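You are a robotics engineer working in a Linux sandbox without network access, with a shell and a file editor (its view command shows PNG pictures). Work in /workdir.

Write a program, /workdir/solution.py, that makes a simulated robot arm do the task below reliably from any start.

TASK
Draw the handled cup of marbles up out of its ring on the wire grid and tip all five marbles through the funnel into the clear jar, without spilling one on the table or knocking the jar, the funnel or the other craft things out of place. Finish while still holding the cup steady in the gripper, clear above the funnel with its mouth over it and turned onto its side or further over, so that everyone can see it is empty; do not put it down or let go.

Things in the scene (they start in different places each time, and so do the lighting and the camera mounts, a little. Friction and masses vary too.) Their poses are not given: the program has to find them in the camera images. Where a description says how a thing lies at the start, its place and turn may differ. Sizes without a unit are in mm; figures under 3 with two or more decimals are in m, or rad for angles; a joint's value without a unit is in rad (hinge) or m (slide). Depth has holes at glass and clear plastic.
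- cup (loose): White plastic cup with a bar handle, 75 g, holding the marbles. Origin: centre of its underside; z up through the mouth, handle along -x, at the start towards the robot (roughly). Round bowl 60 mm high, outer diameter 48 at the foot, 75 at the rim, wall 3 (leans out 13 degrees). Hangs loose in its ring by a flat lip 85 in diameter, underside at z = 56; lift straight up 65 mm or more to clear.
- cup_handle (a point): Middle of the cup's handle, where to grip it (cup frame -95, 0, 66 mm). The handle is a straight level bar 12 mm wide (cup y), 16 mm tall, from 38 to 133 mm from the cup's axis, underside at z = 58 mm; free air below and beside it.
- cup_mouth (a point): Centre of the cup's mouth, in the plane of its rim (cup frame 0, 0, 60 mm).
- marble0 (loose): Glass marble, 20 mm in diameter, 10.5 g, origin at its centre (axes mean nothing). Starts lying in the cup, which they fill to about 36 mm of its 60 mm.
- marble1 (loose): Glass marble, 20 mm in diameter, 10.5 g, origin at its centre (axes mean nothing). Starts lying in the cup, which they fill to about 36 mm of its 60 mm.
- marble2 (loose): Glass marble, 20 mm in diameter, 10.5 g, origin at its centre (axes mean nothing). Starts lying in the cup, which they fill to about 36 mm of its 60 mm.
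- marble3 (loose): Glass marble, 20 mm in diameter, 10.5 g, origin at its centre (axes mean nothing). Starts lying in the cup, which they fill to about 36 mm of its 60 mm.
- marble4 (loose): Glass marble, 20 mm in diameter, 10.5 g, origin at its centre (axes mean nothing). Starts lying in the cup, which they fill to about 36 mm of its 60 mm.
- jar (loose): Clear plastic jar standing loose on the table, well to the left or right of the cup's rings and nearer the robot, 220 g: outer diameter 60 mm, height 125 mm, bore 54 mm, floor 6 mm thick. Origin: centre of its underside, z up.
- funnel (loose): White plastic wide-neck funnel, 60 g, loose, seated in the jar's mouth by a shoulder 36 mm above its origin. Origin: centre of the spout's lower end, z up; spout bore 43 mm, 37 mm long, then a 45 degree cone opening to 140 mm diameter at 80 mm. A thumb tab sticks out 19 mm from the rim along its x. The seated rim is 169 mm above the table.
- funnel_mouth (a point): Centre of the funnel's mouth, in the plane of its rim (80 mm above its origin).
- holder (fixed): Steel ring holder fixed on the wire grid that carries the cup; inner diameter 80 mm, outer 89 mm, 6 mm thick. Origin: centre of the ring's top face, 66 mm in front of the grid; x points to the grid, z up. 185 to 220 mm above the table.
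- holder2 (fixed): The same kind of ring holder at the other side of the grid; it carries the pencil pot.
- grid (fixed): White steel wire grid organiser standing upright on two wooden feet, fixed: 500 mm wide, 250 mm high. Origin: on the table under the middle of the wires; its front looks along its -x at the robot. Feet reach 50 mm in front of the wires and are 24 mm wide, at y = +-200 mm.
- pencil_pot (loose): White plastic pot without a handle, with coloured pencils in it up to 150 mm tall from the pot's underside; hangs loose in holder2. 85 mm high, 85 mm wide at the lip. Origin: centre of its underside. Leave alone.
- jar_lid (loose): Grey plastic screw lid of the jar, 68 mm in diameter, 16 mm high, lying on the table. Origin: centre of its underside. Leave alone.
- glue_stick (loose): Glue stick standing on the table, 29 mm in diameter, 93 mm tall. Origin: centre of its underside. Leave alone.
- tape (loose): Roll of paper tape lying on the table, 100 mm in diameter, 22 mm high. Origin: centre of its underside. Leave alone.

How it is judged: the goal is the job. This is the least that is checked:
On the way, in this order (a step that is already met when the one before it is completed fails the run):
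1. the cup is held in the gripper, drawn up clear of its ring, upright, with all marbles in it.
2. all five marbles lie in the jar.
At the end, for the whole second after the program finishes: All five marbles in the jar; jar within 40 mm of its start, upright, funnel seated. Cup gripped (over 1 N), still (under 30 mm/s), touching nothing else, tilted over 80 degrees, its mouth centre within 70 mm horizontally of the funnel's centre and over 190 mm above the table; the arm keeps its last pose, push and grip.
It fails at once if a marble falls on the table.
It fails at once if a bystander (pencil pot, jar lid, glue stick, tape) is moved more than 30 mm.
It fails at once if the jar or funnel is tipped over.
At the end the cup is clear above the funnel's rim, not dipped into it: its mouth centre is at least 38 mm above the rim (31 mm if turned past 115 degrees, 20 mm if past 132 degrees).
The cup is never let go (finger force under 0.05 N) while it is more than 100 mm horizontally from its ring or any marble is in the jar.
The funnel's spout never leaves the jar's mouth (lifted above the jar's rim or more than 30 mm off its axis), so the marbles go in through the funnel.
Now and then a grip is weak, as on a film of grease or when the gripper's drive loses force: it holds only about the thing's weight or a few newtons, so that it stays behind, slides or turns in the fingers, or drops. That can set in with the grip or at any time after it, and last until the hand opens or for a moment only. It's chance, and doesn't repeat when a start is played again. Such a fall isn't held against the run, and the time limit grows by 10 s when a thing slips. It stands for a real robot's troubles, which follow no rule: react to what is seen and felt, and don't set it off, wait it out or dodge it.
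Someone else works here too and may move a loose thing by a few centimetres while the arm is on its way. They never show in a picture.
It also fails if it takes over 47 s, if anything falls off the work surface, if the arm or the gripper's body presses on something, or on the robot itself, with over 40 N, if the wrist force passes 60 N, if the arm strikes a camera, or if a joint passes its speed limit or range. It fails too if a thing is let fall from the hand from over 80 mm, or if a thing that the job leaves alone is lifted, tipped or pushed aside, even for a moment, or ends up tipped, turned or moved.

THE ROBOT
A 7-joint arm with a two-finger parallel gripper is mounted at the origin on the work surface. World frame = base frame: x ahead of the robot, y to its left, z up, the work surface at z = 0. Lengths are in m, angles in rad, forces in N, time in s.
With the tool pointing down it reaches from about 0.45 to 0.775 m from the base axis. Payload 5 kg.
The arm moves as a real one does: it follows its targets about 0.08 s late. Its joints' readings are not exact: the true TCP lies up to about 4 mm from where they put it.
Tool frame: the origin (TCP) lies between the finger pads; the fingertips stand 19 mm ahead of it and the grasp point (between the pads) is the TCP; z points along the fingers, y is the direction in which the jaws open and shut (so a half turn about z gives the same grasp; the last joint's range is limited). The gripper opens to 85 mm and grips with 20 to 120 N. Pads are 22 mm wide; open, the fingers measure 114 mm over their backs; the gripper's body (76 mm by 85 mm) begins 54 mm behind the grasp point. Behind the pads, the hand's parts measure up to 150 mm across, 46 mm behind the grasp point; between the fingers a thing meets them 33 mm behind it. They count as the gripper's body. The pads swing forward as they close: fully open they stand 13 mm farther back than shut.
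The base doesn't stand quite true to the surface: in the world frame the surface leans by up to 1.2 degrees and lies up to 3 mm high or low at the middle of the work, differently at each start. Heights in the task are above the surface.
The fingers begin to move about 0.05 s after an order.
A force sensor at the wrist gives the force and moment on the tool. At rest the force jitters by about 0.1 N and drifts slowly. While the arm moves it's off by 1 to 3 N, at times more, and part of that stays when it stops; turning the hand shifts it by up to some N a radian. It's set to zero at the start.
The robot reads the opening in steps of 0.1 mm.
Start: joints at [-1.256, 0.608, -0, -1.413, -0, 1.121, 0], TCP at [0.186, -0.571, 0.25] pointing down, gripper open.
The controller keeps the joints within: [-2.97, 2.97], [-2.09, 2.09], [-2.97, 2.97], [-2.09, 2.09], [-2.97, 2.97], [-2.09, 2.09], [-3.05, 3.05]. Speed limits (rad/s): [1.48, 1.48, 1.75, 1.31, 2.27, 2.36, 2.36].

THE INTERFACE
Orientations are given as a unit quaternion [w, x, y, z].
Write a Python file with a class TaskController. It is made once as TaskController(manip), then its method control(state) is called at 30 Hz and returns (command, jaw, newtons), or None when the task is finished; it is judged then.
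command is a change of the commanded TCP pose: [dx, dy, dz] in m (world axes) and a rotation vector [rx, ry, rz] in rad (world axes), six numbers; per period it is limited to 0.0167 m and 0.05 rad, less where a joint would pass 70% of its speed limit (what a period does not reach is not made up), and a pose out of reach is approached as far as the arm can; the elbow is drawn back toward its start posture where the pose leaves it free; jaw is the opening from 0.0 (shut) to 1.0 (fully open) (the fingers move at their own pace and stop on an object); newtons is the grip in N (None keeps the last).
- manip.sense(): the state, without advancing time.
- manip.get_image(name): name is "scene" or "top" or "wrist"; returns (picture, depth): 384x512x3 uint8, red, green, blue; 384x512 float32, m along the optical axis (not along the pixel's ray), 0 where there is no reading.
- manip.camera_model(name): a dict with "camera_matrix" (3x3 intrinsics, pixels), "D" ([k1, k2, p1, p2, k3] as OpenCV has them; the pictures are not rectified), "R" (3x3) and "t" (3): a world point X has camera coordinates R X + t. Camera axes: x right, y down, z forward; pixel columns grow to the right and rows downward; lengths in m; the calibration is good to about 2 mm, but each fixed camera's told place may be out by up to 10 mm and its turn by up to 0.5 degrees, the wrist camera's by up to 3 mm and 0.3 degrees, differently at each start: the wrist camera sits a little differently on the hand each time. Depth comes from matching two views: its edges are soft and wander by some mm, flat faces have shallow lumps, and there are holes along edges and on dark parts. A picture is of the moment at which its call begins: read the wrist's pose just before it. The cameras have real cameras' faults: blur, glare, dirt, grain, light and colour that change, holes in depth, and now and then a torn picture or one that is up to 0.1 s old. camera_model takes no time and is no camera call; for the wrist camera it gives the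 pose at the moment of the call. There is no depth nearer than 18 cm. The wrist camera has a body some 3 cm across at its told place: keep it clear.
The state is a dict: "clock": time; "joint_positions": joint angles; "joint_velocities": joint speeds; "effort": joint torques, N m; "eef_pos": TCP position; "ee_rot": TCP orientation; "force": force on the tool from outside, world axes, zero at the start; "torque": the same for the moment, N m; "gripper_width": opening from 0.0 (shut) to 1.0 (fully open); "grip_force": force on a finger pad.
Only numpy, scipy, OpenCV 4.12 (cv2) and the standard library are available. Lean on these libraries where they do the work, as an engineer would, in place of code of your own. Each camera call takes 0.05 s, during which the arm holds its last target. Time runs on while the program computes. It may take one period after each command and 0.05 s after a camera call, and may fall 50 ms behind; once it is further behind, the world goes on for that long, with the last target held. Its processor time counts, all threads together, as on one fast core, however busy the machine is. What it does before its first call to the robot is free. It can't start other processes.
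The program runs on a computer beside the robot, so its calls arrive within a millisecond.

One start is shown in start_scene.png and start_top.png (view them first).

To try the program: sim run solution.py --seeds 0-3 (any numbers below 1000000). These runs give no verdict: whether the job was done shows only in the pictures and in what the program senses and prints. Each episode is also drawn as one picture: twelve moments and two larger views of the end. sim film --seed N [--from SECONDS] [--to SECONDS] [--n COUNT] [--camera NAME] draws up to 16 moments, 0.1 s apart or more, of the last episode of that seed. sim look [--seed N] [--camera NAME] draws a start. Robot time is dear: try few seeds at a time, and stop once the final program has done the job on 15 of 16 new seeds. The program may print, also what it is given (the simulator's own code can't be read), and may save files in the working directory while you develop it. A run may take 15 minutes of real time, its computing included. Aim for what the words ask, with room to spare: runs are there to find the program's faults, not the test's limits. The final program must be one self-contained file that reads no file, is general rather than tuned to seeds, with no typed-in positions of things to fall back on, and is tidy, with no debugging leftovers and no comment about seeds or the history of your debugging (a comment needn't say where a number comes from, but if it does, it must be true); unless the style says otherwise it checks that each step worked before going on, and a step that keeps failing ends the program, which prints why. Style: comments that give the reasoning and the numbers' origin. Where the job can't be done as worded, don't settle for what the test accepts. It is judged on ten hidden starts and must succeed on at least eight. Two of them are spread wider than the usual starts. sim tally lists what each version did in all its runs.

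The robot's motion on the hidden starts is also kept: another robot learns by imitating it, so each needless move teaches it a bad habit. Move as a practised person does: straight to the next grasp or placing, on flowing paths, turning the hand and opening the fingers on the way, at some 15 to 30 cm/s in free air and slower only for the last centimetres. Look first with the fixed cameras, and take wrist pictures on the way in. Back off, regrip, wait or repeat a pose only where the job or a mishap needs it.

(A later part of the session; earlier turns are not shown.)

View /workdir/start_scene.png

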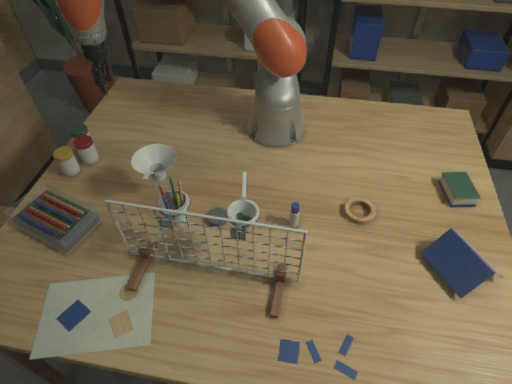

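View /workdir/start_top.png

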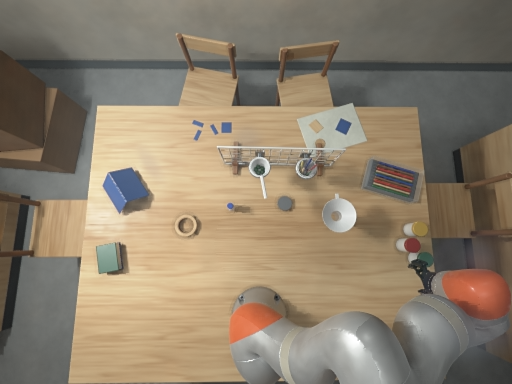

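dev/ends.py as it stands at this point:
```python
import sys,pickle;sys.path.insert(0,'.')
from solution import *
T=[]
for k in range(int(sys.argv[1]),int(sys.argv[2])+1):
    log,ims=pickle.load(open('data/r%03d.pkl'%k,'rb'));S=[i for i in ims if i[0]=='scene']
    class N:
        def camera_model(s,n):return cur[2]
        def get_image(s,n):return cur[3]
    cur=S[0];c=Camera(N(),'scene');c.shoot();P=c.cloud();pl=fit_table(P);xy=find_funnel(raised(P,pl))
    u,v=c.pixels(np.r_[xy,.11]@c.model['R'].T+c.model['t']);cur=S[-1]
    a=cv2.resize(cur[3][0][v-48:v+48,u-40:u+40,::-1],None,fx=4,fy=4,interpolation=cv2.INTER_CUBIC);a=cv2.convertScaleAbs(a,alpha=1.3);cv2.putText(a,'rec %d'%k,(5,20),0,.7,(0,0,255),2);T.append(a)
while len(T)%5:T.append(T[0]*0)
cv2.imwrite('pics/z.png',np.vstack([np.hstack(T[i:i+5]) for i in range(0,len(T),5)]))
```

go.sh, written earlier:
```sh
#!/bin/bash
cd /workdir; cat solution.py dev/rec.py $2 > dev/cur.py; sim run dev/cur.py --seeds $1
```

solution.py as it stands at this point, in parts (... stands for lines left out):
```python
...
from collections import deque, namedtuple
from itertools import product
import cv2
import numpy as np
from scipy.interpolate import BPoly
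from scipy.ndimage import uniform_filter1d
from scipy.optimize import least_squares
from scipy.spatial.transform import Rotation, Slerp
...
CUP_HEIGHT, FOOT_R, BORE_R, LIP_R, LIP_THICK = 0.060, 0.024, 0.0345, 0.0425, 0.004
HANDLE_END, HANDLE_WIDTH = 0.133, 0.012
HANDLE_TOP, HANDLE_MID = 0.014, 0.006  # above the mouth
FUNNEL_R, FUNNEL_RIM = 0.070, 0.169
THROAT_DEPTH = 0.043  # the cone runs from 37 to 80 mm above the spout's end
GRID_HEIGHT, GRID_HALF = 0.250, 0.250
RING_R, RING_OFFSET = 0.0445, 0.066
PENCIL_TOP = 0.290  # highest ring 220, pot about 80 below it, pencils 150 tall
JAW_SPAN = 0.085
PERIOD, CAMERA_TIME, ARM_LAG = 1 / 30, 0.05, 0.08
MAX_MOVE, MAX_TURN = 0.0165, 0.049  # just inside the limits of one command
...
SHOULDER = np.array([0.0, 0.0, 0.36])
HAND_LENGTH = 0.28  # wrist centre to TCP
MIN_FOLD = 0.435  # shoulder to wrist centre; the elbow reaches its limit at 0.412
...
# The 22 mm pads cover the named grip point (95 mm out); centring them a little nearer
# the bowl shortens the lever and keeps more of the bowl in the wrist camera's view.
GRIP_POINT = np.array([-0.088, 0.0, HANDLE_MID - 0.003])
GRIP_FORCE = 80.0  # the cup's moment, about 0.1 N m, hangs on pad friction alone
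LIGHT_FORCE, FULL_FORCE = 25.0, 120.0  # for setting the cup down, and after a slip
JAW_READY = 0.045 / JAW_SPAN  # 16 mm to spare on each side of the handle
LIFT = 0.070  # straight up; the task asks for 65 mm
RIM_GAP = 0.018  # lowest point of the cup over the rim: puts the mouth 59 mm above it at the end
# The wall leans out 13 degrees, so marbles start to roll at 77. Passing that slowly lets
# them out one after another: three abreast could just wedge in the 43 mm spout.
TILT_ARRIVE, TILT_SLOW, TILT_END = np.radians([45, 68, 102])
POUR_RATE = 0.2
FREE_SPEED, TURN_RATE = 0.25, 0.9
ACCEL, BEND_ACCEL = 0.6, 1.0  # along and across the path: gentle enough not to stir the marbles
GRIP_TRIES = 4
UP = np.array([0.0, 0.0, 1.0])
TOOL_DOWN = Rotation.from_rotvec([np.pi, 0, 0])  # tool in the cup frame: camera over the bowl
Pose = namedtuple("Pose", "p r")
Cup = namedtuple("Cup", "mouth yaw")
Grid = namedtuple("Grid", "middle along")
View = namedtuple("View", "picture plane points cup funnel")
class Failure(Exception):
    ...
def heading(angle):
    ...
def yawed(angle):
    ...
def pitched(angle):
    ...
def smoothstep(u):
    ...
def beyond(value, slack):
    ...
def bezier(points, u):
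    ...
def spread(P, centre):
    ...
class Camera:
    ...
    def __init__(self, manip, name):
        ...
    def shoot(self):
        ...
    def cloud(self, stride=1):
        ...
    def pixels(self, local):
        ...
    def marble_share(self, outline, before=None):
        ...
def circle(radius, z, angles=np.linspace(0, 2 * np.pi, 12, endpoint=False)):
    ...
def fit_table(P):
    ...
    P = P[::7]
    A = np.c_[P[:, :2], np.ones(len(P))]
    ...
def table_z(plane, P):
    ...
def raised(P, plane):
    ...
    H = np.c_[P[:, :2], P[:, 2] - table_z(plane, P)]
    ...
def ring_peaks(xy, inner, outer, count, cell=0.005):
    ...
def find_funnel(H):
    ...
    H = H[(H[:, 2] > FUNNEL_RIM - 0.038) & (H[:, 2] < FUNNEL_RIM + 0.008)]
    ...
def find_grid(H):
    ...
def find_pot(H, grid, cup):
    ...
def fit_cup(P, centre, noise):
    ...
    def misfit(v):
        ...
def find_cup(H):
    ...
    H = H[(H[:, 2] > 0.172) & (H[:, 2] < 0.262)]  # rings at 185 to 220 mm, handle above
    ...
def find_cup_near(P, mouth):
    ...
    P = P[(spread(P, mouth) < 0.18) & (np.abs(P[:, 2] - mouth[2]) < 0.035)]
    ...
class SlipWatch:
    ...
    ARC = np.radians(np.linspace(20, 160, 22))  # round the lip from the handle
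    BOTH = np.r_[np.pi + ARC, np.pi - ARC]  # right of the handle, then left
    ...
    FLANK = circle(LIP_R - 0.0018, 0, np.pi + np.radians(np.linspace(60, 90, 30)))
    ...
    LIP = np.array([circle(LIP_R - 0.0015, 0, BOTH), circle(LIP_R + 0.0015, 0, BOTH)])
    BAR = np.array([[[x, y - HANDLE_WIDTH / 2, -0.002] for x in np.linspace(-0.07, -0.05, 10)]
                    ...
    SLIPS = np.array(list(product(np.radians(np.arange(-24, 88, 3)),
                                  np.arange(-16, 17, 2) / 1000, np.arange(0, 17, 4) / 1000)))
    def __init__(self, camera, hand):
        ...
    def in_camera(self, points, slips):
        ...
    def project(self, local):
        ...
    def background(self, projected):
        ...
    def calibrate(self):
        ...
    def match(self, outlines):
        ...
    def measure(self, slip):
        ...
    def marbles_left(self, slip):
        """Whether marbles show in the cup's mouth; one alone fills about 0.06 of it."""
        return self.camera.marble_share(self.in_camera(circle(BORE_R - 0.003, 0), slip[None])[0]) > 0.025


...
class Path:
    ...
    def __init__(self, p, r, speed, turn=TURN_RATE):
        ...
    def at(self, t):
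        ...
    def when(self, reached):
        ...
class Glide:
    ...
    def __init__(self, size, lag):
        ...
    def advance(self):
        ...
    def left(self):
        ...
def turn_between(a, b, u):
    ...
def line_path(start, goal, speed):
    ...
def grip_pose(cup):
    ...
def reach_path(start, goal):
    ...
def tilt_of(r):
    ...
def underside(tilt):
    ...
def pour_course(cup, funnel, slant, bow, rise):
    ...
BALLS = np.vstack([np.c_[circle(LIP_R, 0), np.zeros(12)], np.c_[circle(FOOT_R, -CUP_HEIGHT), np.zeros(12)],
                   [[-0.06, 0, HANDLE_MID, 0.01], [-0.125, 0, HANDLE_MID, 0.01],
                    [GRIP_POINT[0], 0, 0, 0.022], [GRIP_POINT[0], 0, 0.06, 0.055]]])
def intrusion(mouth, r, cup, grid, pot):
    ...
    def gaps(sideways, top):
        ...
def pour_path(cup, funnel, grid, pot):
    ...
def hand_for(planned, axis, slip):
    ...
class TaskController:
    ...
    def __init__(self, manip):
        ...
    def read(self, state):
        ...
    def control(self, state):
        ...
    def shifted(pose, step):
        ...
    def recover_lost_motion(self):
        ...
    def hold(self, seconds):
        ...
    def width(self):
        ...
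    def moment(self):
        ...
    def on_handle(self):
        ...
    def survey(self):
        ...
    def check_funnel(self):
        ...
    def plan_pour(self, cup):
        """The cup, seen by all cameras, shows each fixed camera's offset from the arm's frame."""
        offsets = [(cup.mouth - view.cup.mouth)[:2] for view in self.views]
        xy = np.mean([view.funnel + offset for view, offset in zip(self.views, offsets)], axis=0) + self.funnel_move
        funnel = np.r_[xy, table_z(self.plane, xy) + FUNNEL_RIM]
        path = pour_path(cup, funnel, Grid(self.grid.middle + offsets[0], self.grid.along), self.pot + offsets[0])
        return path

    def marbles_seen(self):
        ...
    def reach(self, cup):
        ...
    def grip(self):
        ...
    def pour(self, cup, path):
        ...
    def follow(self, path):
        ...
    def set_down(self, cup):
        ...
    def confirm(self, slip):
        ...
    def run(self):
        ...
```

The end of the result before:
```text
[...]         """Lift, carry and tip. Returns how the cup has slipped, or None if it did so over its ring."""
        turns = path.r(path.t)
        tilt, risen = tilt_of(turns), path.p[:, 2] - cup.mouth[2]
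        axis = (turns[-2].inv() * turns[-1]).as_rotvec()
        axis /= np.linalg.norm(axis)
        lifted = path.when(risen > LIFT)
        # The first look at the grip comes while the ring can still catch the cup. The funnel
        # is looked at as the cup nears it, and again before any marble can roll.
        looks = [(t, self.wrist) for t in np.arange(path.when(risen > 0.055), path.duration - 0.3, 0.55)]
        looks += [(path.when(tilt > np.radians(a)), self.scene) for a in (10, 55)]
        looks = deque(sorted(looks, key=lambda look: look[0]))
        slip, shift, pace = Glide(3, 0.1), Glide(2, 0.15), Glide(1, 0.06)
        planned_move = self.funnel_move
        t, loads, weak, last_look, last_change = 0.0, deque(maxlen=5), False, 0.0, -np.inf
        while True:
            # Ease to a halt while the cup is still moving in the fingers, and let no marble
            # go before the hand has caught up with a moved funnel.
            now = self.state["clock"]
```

```bash
cd /workdir; python - <<'E'
s=open('solution.py').read()
def rep(a,b):
    global s
    assert s.count(a)==1,(s.count(a),a)
    s=s.replace(a,b)
rep('''        path = pour_path(cup, funnel, Grid(self.grid.middle + offsets[0], self.grid.along), self.pot + offsets[0])
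        return path
''','''        return pour_path(cup, funnel, Grid(self.grid.middle + offsets[0], self.grid.along), self.pot + offsets[0])
''')
rep("one alone fills about 0.06 of it.","one in full view fills nearly a tenth of it.")
rep("puts the mouth 59 mm above it at the end","the mouth ends about 60 mm up, 38 being asked")
open('solution.py','w').write(s)
E
sed -n '800,$p' solution.py; grep -n "DBG\|getattr" solution.py; sim run solution.py --seeds 100-107; sim film --seed 100 --from 12.5 --n 1 --camera scene
```

```text
            swinging = now < last_change + 0.5
            chasing = shift.left().max() > 0.005 and t > path.when(tilt > np.radians(58))
            if t >= path.duration and not (swinging or chasing):
                return slip.goal
            pace.goal[0] = swinging or chasing
            rate = 1 - pace.advance()[0]
            t += rate * PERIOD
            if swinging and now > last_look + 0.15:
                looks.appendleft((t, self.wrist))
            look = bool(looks) and t >= looks[0][0]
            pose = path.at(t + look * rate * CAMERA_TIME / 2)
            yield hand_for(Pose(pose.p + np.r_[shift.advance(), 0], pose.r), axis, slip.advance())

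            was_weak, weak = weak, not self.on_handle() or self.state["grip_force"] < GRIP_FORCE / 4
            trouble = weak and not was_weak
            # In the steady rise the wrist feels the cup's moment (1.25 N at 75 mm, about 0.1 N m)
            # to 0.02 N m. With well under half of it, the ring still bears the cup.
            if 0.008 < pose.p[2] - cup.mouth[2] < 0.055 and t < lifted:
                loads.append(self.moment() - np.median(self.unloaded))
                trouble |= len(loads) == loads.maxlen and np.median(loads) < 0.038
            if look:
                t += rate * CAMERA_TIME
                if looks.popleft()[1] is self.scene:
                    self.check_funnel()
                    shift.goal = self.funnel_move - planned_move
                else:
                    self.wrist.shoot()
                    last_look = self.state["clock"]
                    seen = self.watch.measure(slip.goal)
                    if seen is not None:
                        print(f"The cup has slipped: it is turned {np.degrees(seen[0]):.0f} degrees in the fingers.")
                        slip.goal, trouble = seen, True
            if trouble:
                if spread(pose.p, cup.mouth) < 0.015:
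                    return None
                # Away from the ring the cup may not be let go, so squeeze harder and carry on.
                last_change, self.newtons = self.state["clock"], FULL_FORCE
                if slip.goal[0] > np.radians(80) and tilt_of(pose.r) < TILT_ARRIVE:
                    raise Failure("the cup swung on to its side before it reached the funnel")
            if self.width() < HANDLE_WIDTH / 3:
                raise Failure("the cup dropped out of the fingers away from its ring")

    def follow(self, path):
        for t in np.arange(PERIOD, path.duration + PERIOD, PERIOD):
            yield path.at(t)

    def set_down(self, cup):
        """Lower the cup to within a harmless drop of its seat, or until it touches, and open."""
        grip = grip_pose(cup)
        release = Pose(grip.p + 0.008 * UP, grip.r)
        if self.width() > HANDLE_WIDTH / 3 and self.target.p[2] > release.p[2] + 0.007:
            # A light grip lets the ring turn the cup level again, and a slow descent keeps the
            # push small: the arm runs on for a moment, at some 10 N per mm.
            self.newtons = LIGHT_FORCE
            yield from self.hold(0.2)
            free = np.array(self.state["force"])
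            for pose in self.follow(line_path(self.target, release, 0.04)):
                if np.linalg.norm(self.state["force"] - free) > 7:  # well above the sensor's 3 N error
                    self.jaw = JAW_READY
                    yield Pose(self.pose.p, self.target.r)
                    break
                yield pose
        self.jaw = JAW_READY
        yield from self.hold(0.25)

    def confirm(self, slip):
        """Finish once the marbles are seen to be in the jar; the last may need a moment."""
        yield from self.hold(0.2)
        for _ in range(8):
            if not self.on_handle():
                raise Failure("the cup is no longer in the fingers")
            self.wrist.shoot()
            in_funnel, in_jar = self.marbles_seen()
            fault = ("marbles stay in the cup" if self.watch.marbles_left(slip) else
                     "marbles stay in the funnel" if in_funnel else
                     "no marbles can be seen in the jar" if not in_jar else None)
            if fault is None:
                return
            yield from self.hold(0.3)
        raise Failure(fault)

    def run(self):
        cup = yield from self.survey()
        cup = yield from self.reach(cup)
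        for attempt in range(GRIP_TRIES):
            self.check_funnel()  # this and the planning happen while the fingers close
            path = self.plan_pour(cup)
            gripped = yield from self.grip()
            slip = (yield from self.pour(cup, path)) if gripped else None
            if slip is not None:
                yield from self.confirm(slip)
                print("Done: the cup is empty, the funnel is clear and there are marbles in the jar.")
                return
            print("The grip did not hold; letting the ring take the cup again.")
            grip = grip_pose(cup)
            # Lifted so little, the cup cannot have turned in its ring: no need for a new look.
            in_place = gripped and attempt == 0 and self.target.p[2] < grip.p[2] + 0.03
            yield from self.set_down(cup)
            if attempt == GRIP_TRIES - 1:
                raise Failure(f"no firm grip on the handle in {GRIP_TRIES} tries")
            if in_place:
                yield from self.follow(line_path(self.target, grip, 0.08))
            else:
                yield from self.follow(line_path(self.target, Pose(grip.p + 0.12 * UP, grip.r), 0.2))
                cup = yield from self.reach(cup)
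seed 100: ran (14.01 s, 0.29 s of it while the program computed)
  peaks (forces smoothed over 0.04 s; joint_speed as a share of its limit): {'wrist_N': 5.16, 'joint_speed': 0.61}
  printed:
    Done: the cup is empty, the funnel is clear and there are marbles in the jar.
seed 101: ran (13.58 s, 0.25 s of it while the program computed)
  peaks (forces smoothed over 0.04 s; joint_speed as a share of its limit): {'wrist_N': 5.46, 'joint_speed': 0.65}
  printed:
    Done: the cup is empty, the funnel is clear and there are marbles in the jar.
seed 102: ran (16.02 s, 0.18 s of it while the program computed)
  peaks (forces smoothed over 0.04 s; joint_speed as a share of its limit): {'wrist_N': 4.57, 'joint_speed': 0.51}
  printed:
    Stopped: marbles stay in the funnel
seed 103: ran (14.4 s, 0.35 s of it while the program computed)
  peaks (forces smoothed over 0.04 s; joint_speed as a share of its limit): {'wrist_N': 6.84, 'joint_speed': 0.55}
  printed:
    Done: the cup is empty, the funnel is clear and there are marbles in the jar.
seed 104: ran (13.83 s, 0.1 s of it while the program computed)
  peaks (forces smoothed over 0.04 s; joint_speed as a share of its limit): {'wrist_N': 4.47, 'joint_speed': 0.54}
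  printed:
    Done: the cup is empty, the funnel is clear and there are marbles in the jar.
seed 105: ran (13.71 s, 0.26 s of it while the program computed)
  peaks (forces smoothed over 0.04 s; joint_speed as a share of its limit): {'wrist_N': 6.21, 'joint_speed': 0.59}
  printed:
    Done: the cup is empty, the funnel is clear and there are marbles in the jar.
seed 106: ran (13.63 s, 0.05 s of it while the program computed)
  peaks (forces smoothed over 0.04 s; joint_speed as a share of its limit): {'wrist_N': 5.11, 'joint_speed': 0.59}
  printed:
    Done: the cup is empty, the funnel is clear and there are marbles in the jar.
seed 107: ran (13.63 s, 0.08 s of it while the program computed)
  peaks (forces smoothed over 0.04 s; joint_speed as a share of its limit): {'wrist_N': 5.85, 'joint_speed': 0.63}
  printed:
    Done: the cup is empty, the funnel is clear and there are marbles in the jar.
seed 100 drawn, picture: /workdir/pics/film_36_100.png
seed 101 drawn, picture: /workdir/pics/film_36_101.png
seed 102 drawn, picture: /workdir/pics/film_36_102.png
seed 103 drawn, picture: /workdir/pics/film_36_103.png
seed 104 drawn, picture: /workdir/pics/film_36_104.png
seed 105 drawn, picture: /workdir/pics/film_36_105.png
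seed 106 drawn, picture: /workdir/pics/film_36_106.png
seed 107 drawn, picture: /workdir/pics/film_36_107.png
8 run
picture: /workdir/pics/part_3_100.png
```

View /workdir/pics/film_36_102.png

```bash
cd /workdir; sim film --seed 102 --from 9 --to 12 --n 16 --camera scene; python -c "
import cv2;print(cv2.imread('pics/part_3_100.png').shape)"; ls -t pics | head -2
```

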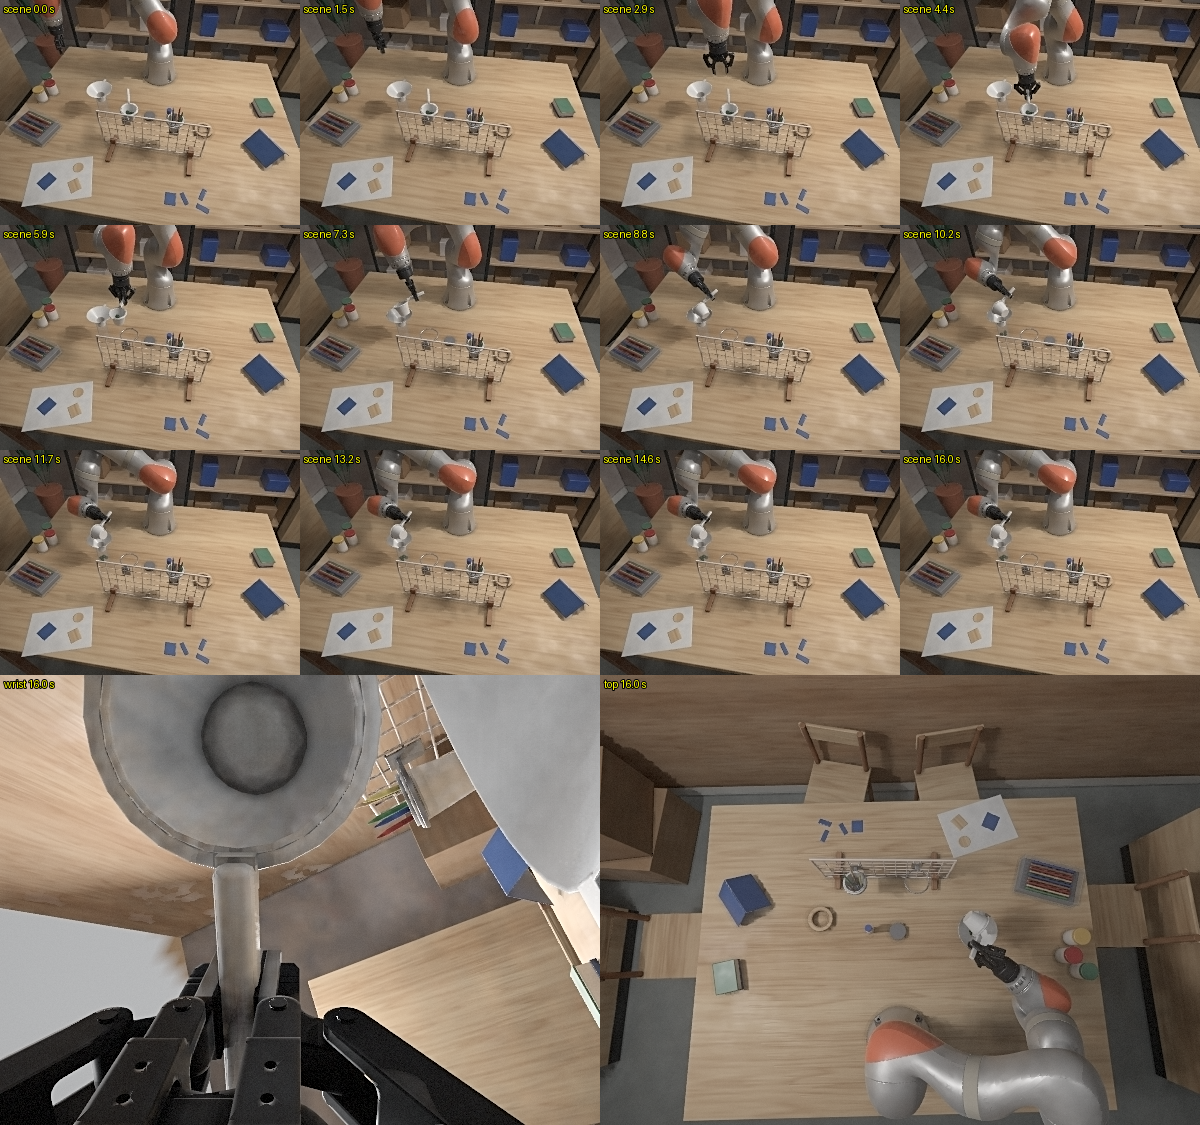

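```text
picture: /workdir/pics/part_4_102.png
(450, 1200, 3)
part_4_102.png
part_3_100.png
```

```bash
cd /workdir; cat > dev/endz.py <<'E'
import sys,subprocess,cv2,numpy as np,glob,os
T=[];U=[]
for a in sys.argv[1:]:
    seed,t=a.split(':')
    p=subprocess.run(['sim','film','--seed',seed,'--from',t,'--n','1','--camera','scene'],capture_output=True,text=True).stdout.split()[-1]
    im=cv2.imread(p)[:,:600];cv2.imwrite('pics/end_%s.png'%seed,im)
    a=cv2.resize(im[110:330,90:530],None,fx=2.15,fy=2.15,interpolation=cv2.INTER_CUBIC);cv2.putText(a,seed,(5,30),0,1,(0,0,255),2);T.append(a)
    f=cv2.imread(max(glob.glob('pics/film_*_%s.png'%seed),key=os.path.getmtime))[-450:];cv2.putText(f,seed,(5,50),0,1,(0,0,255),2);U.append(cv2.resize(f,None,fx=.8,fy=.8,interpolation=cv2.INTER_AREA))
for L,n in((T,'z'),(U,'u')):
    if len(L)%2:L.append(L[0]*0)
    cv2.imwrite('pics/%s.png'%n,np.vstack([np.hstack(L[i:i+2]) for i in range(0,len(L),2)]))
E
python dev/endz.py 100:13.8 101:13.4 102:15.8 103:14.2 104:13.6 105:13.5 106:13.4 107:13.4
```

View /workdir/pics/z.png

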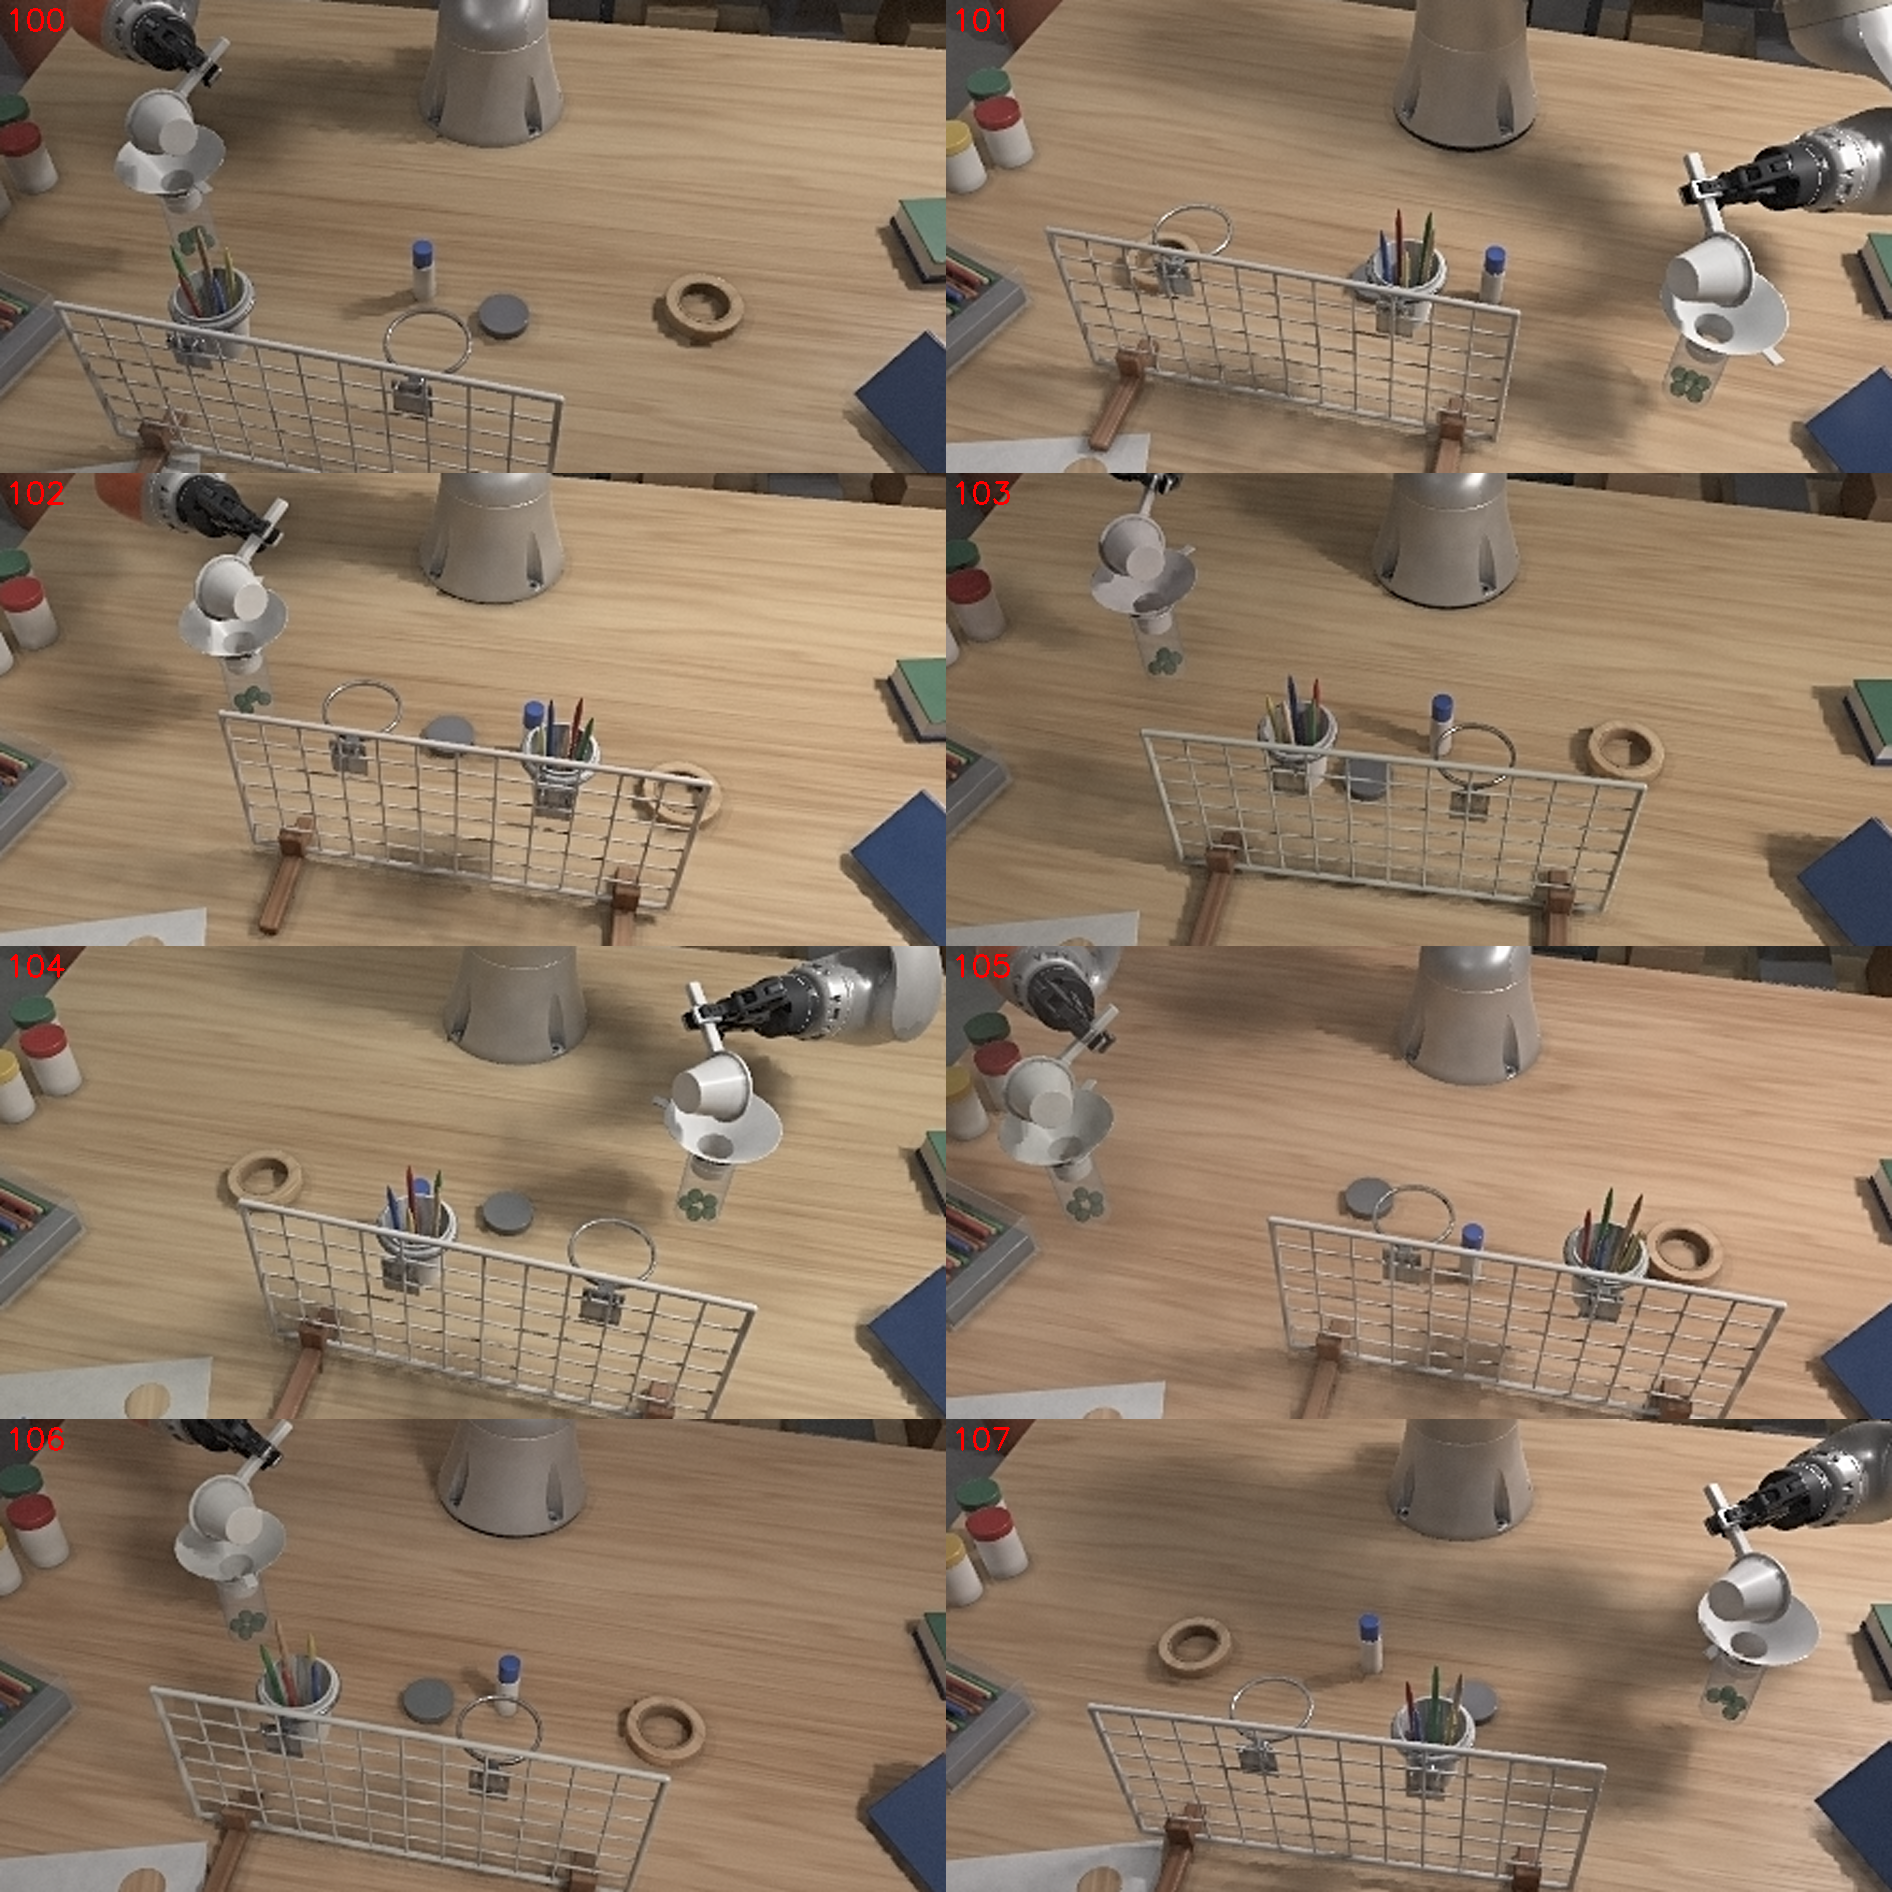

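```bash
cd /workdir; python -c "
import cv2,numpy as np
T=[cv2.resize(cv2.imread('pics/end_%d.png'%s)[y:y+90,x:x+70],None,fx=7,fy=7,interpolation=cv2.INTER_CUBIC) for s,x,y in((102,165,145),(107,420,175),(100,142,155))]
cv2.imwrite('pics/u.png',np.hstack(T))"; dev/go.sh 102; python dev/ends.py 17 17; python - <<'E'
import cv2,numpy as np
a=cv2.imread('/workdir/pics/u.png');b=cv2.imread('/workdir/pics/z.png')[:,:320];b=cv2.resize(b,(525,630));cv2.imwrite('/workdir/pics/u.png',np.hstack([a,b]))
E
```

View /workdir/pics/u.png

```text
seed 102: ran (14.26 s, 0.06 s of it while the program computed)
  peaks (forces smoothed over 0.04 s; joint_speed as a share of its limit): {'wrist_N': 4.58, 'joint_speed': 0.51}
  printed:
    The grip did not hold; letting the ring take the cup again.
    Done: the cup is empty, the funnel is clear and there are marbles in the jar.
    rec 17
seed 102 drawn, picture: /workdir/pics/film_37_102.png
1 run
```

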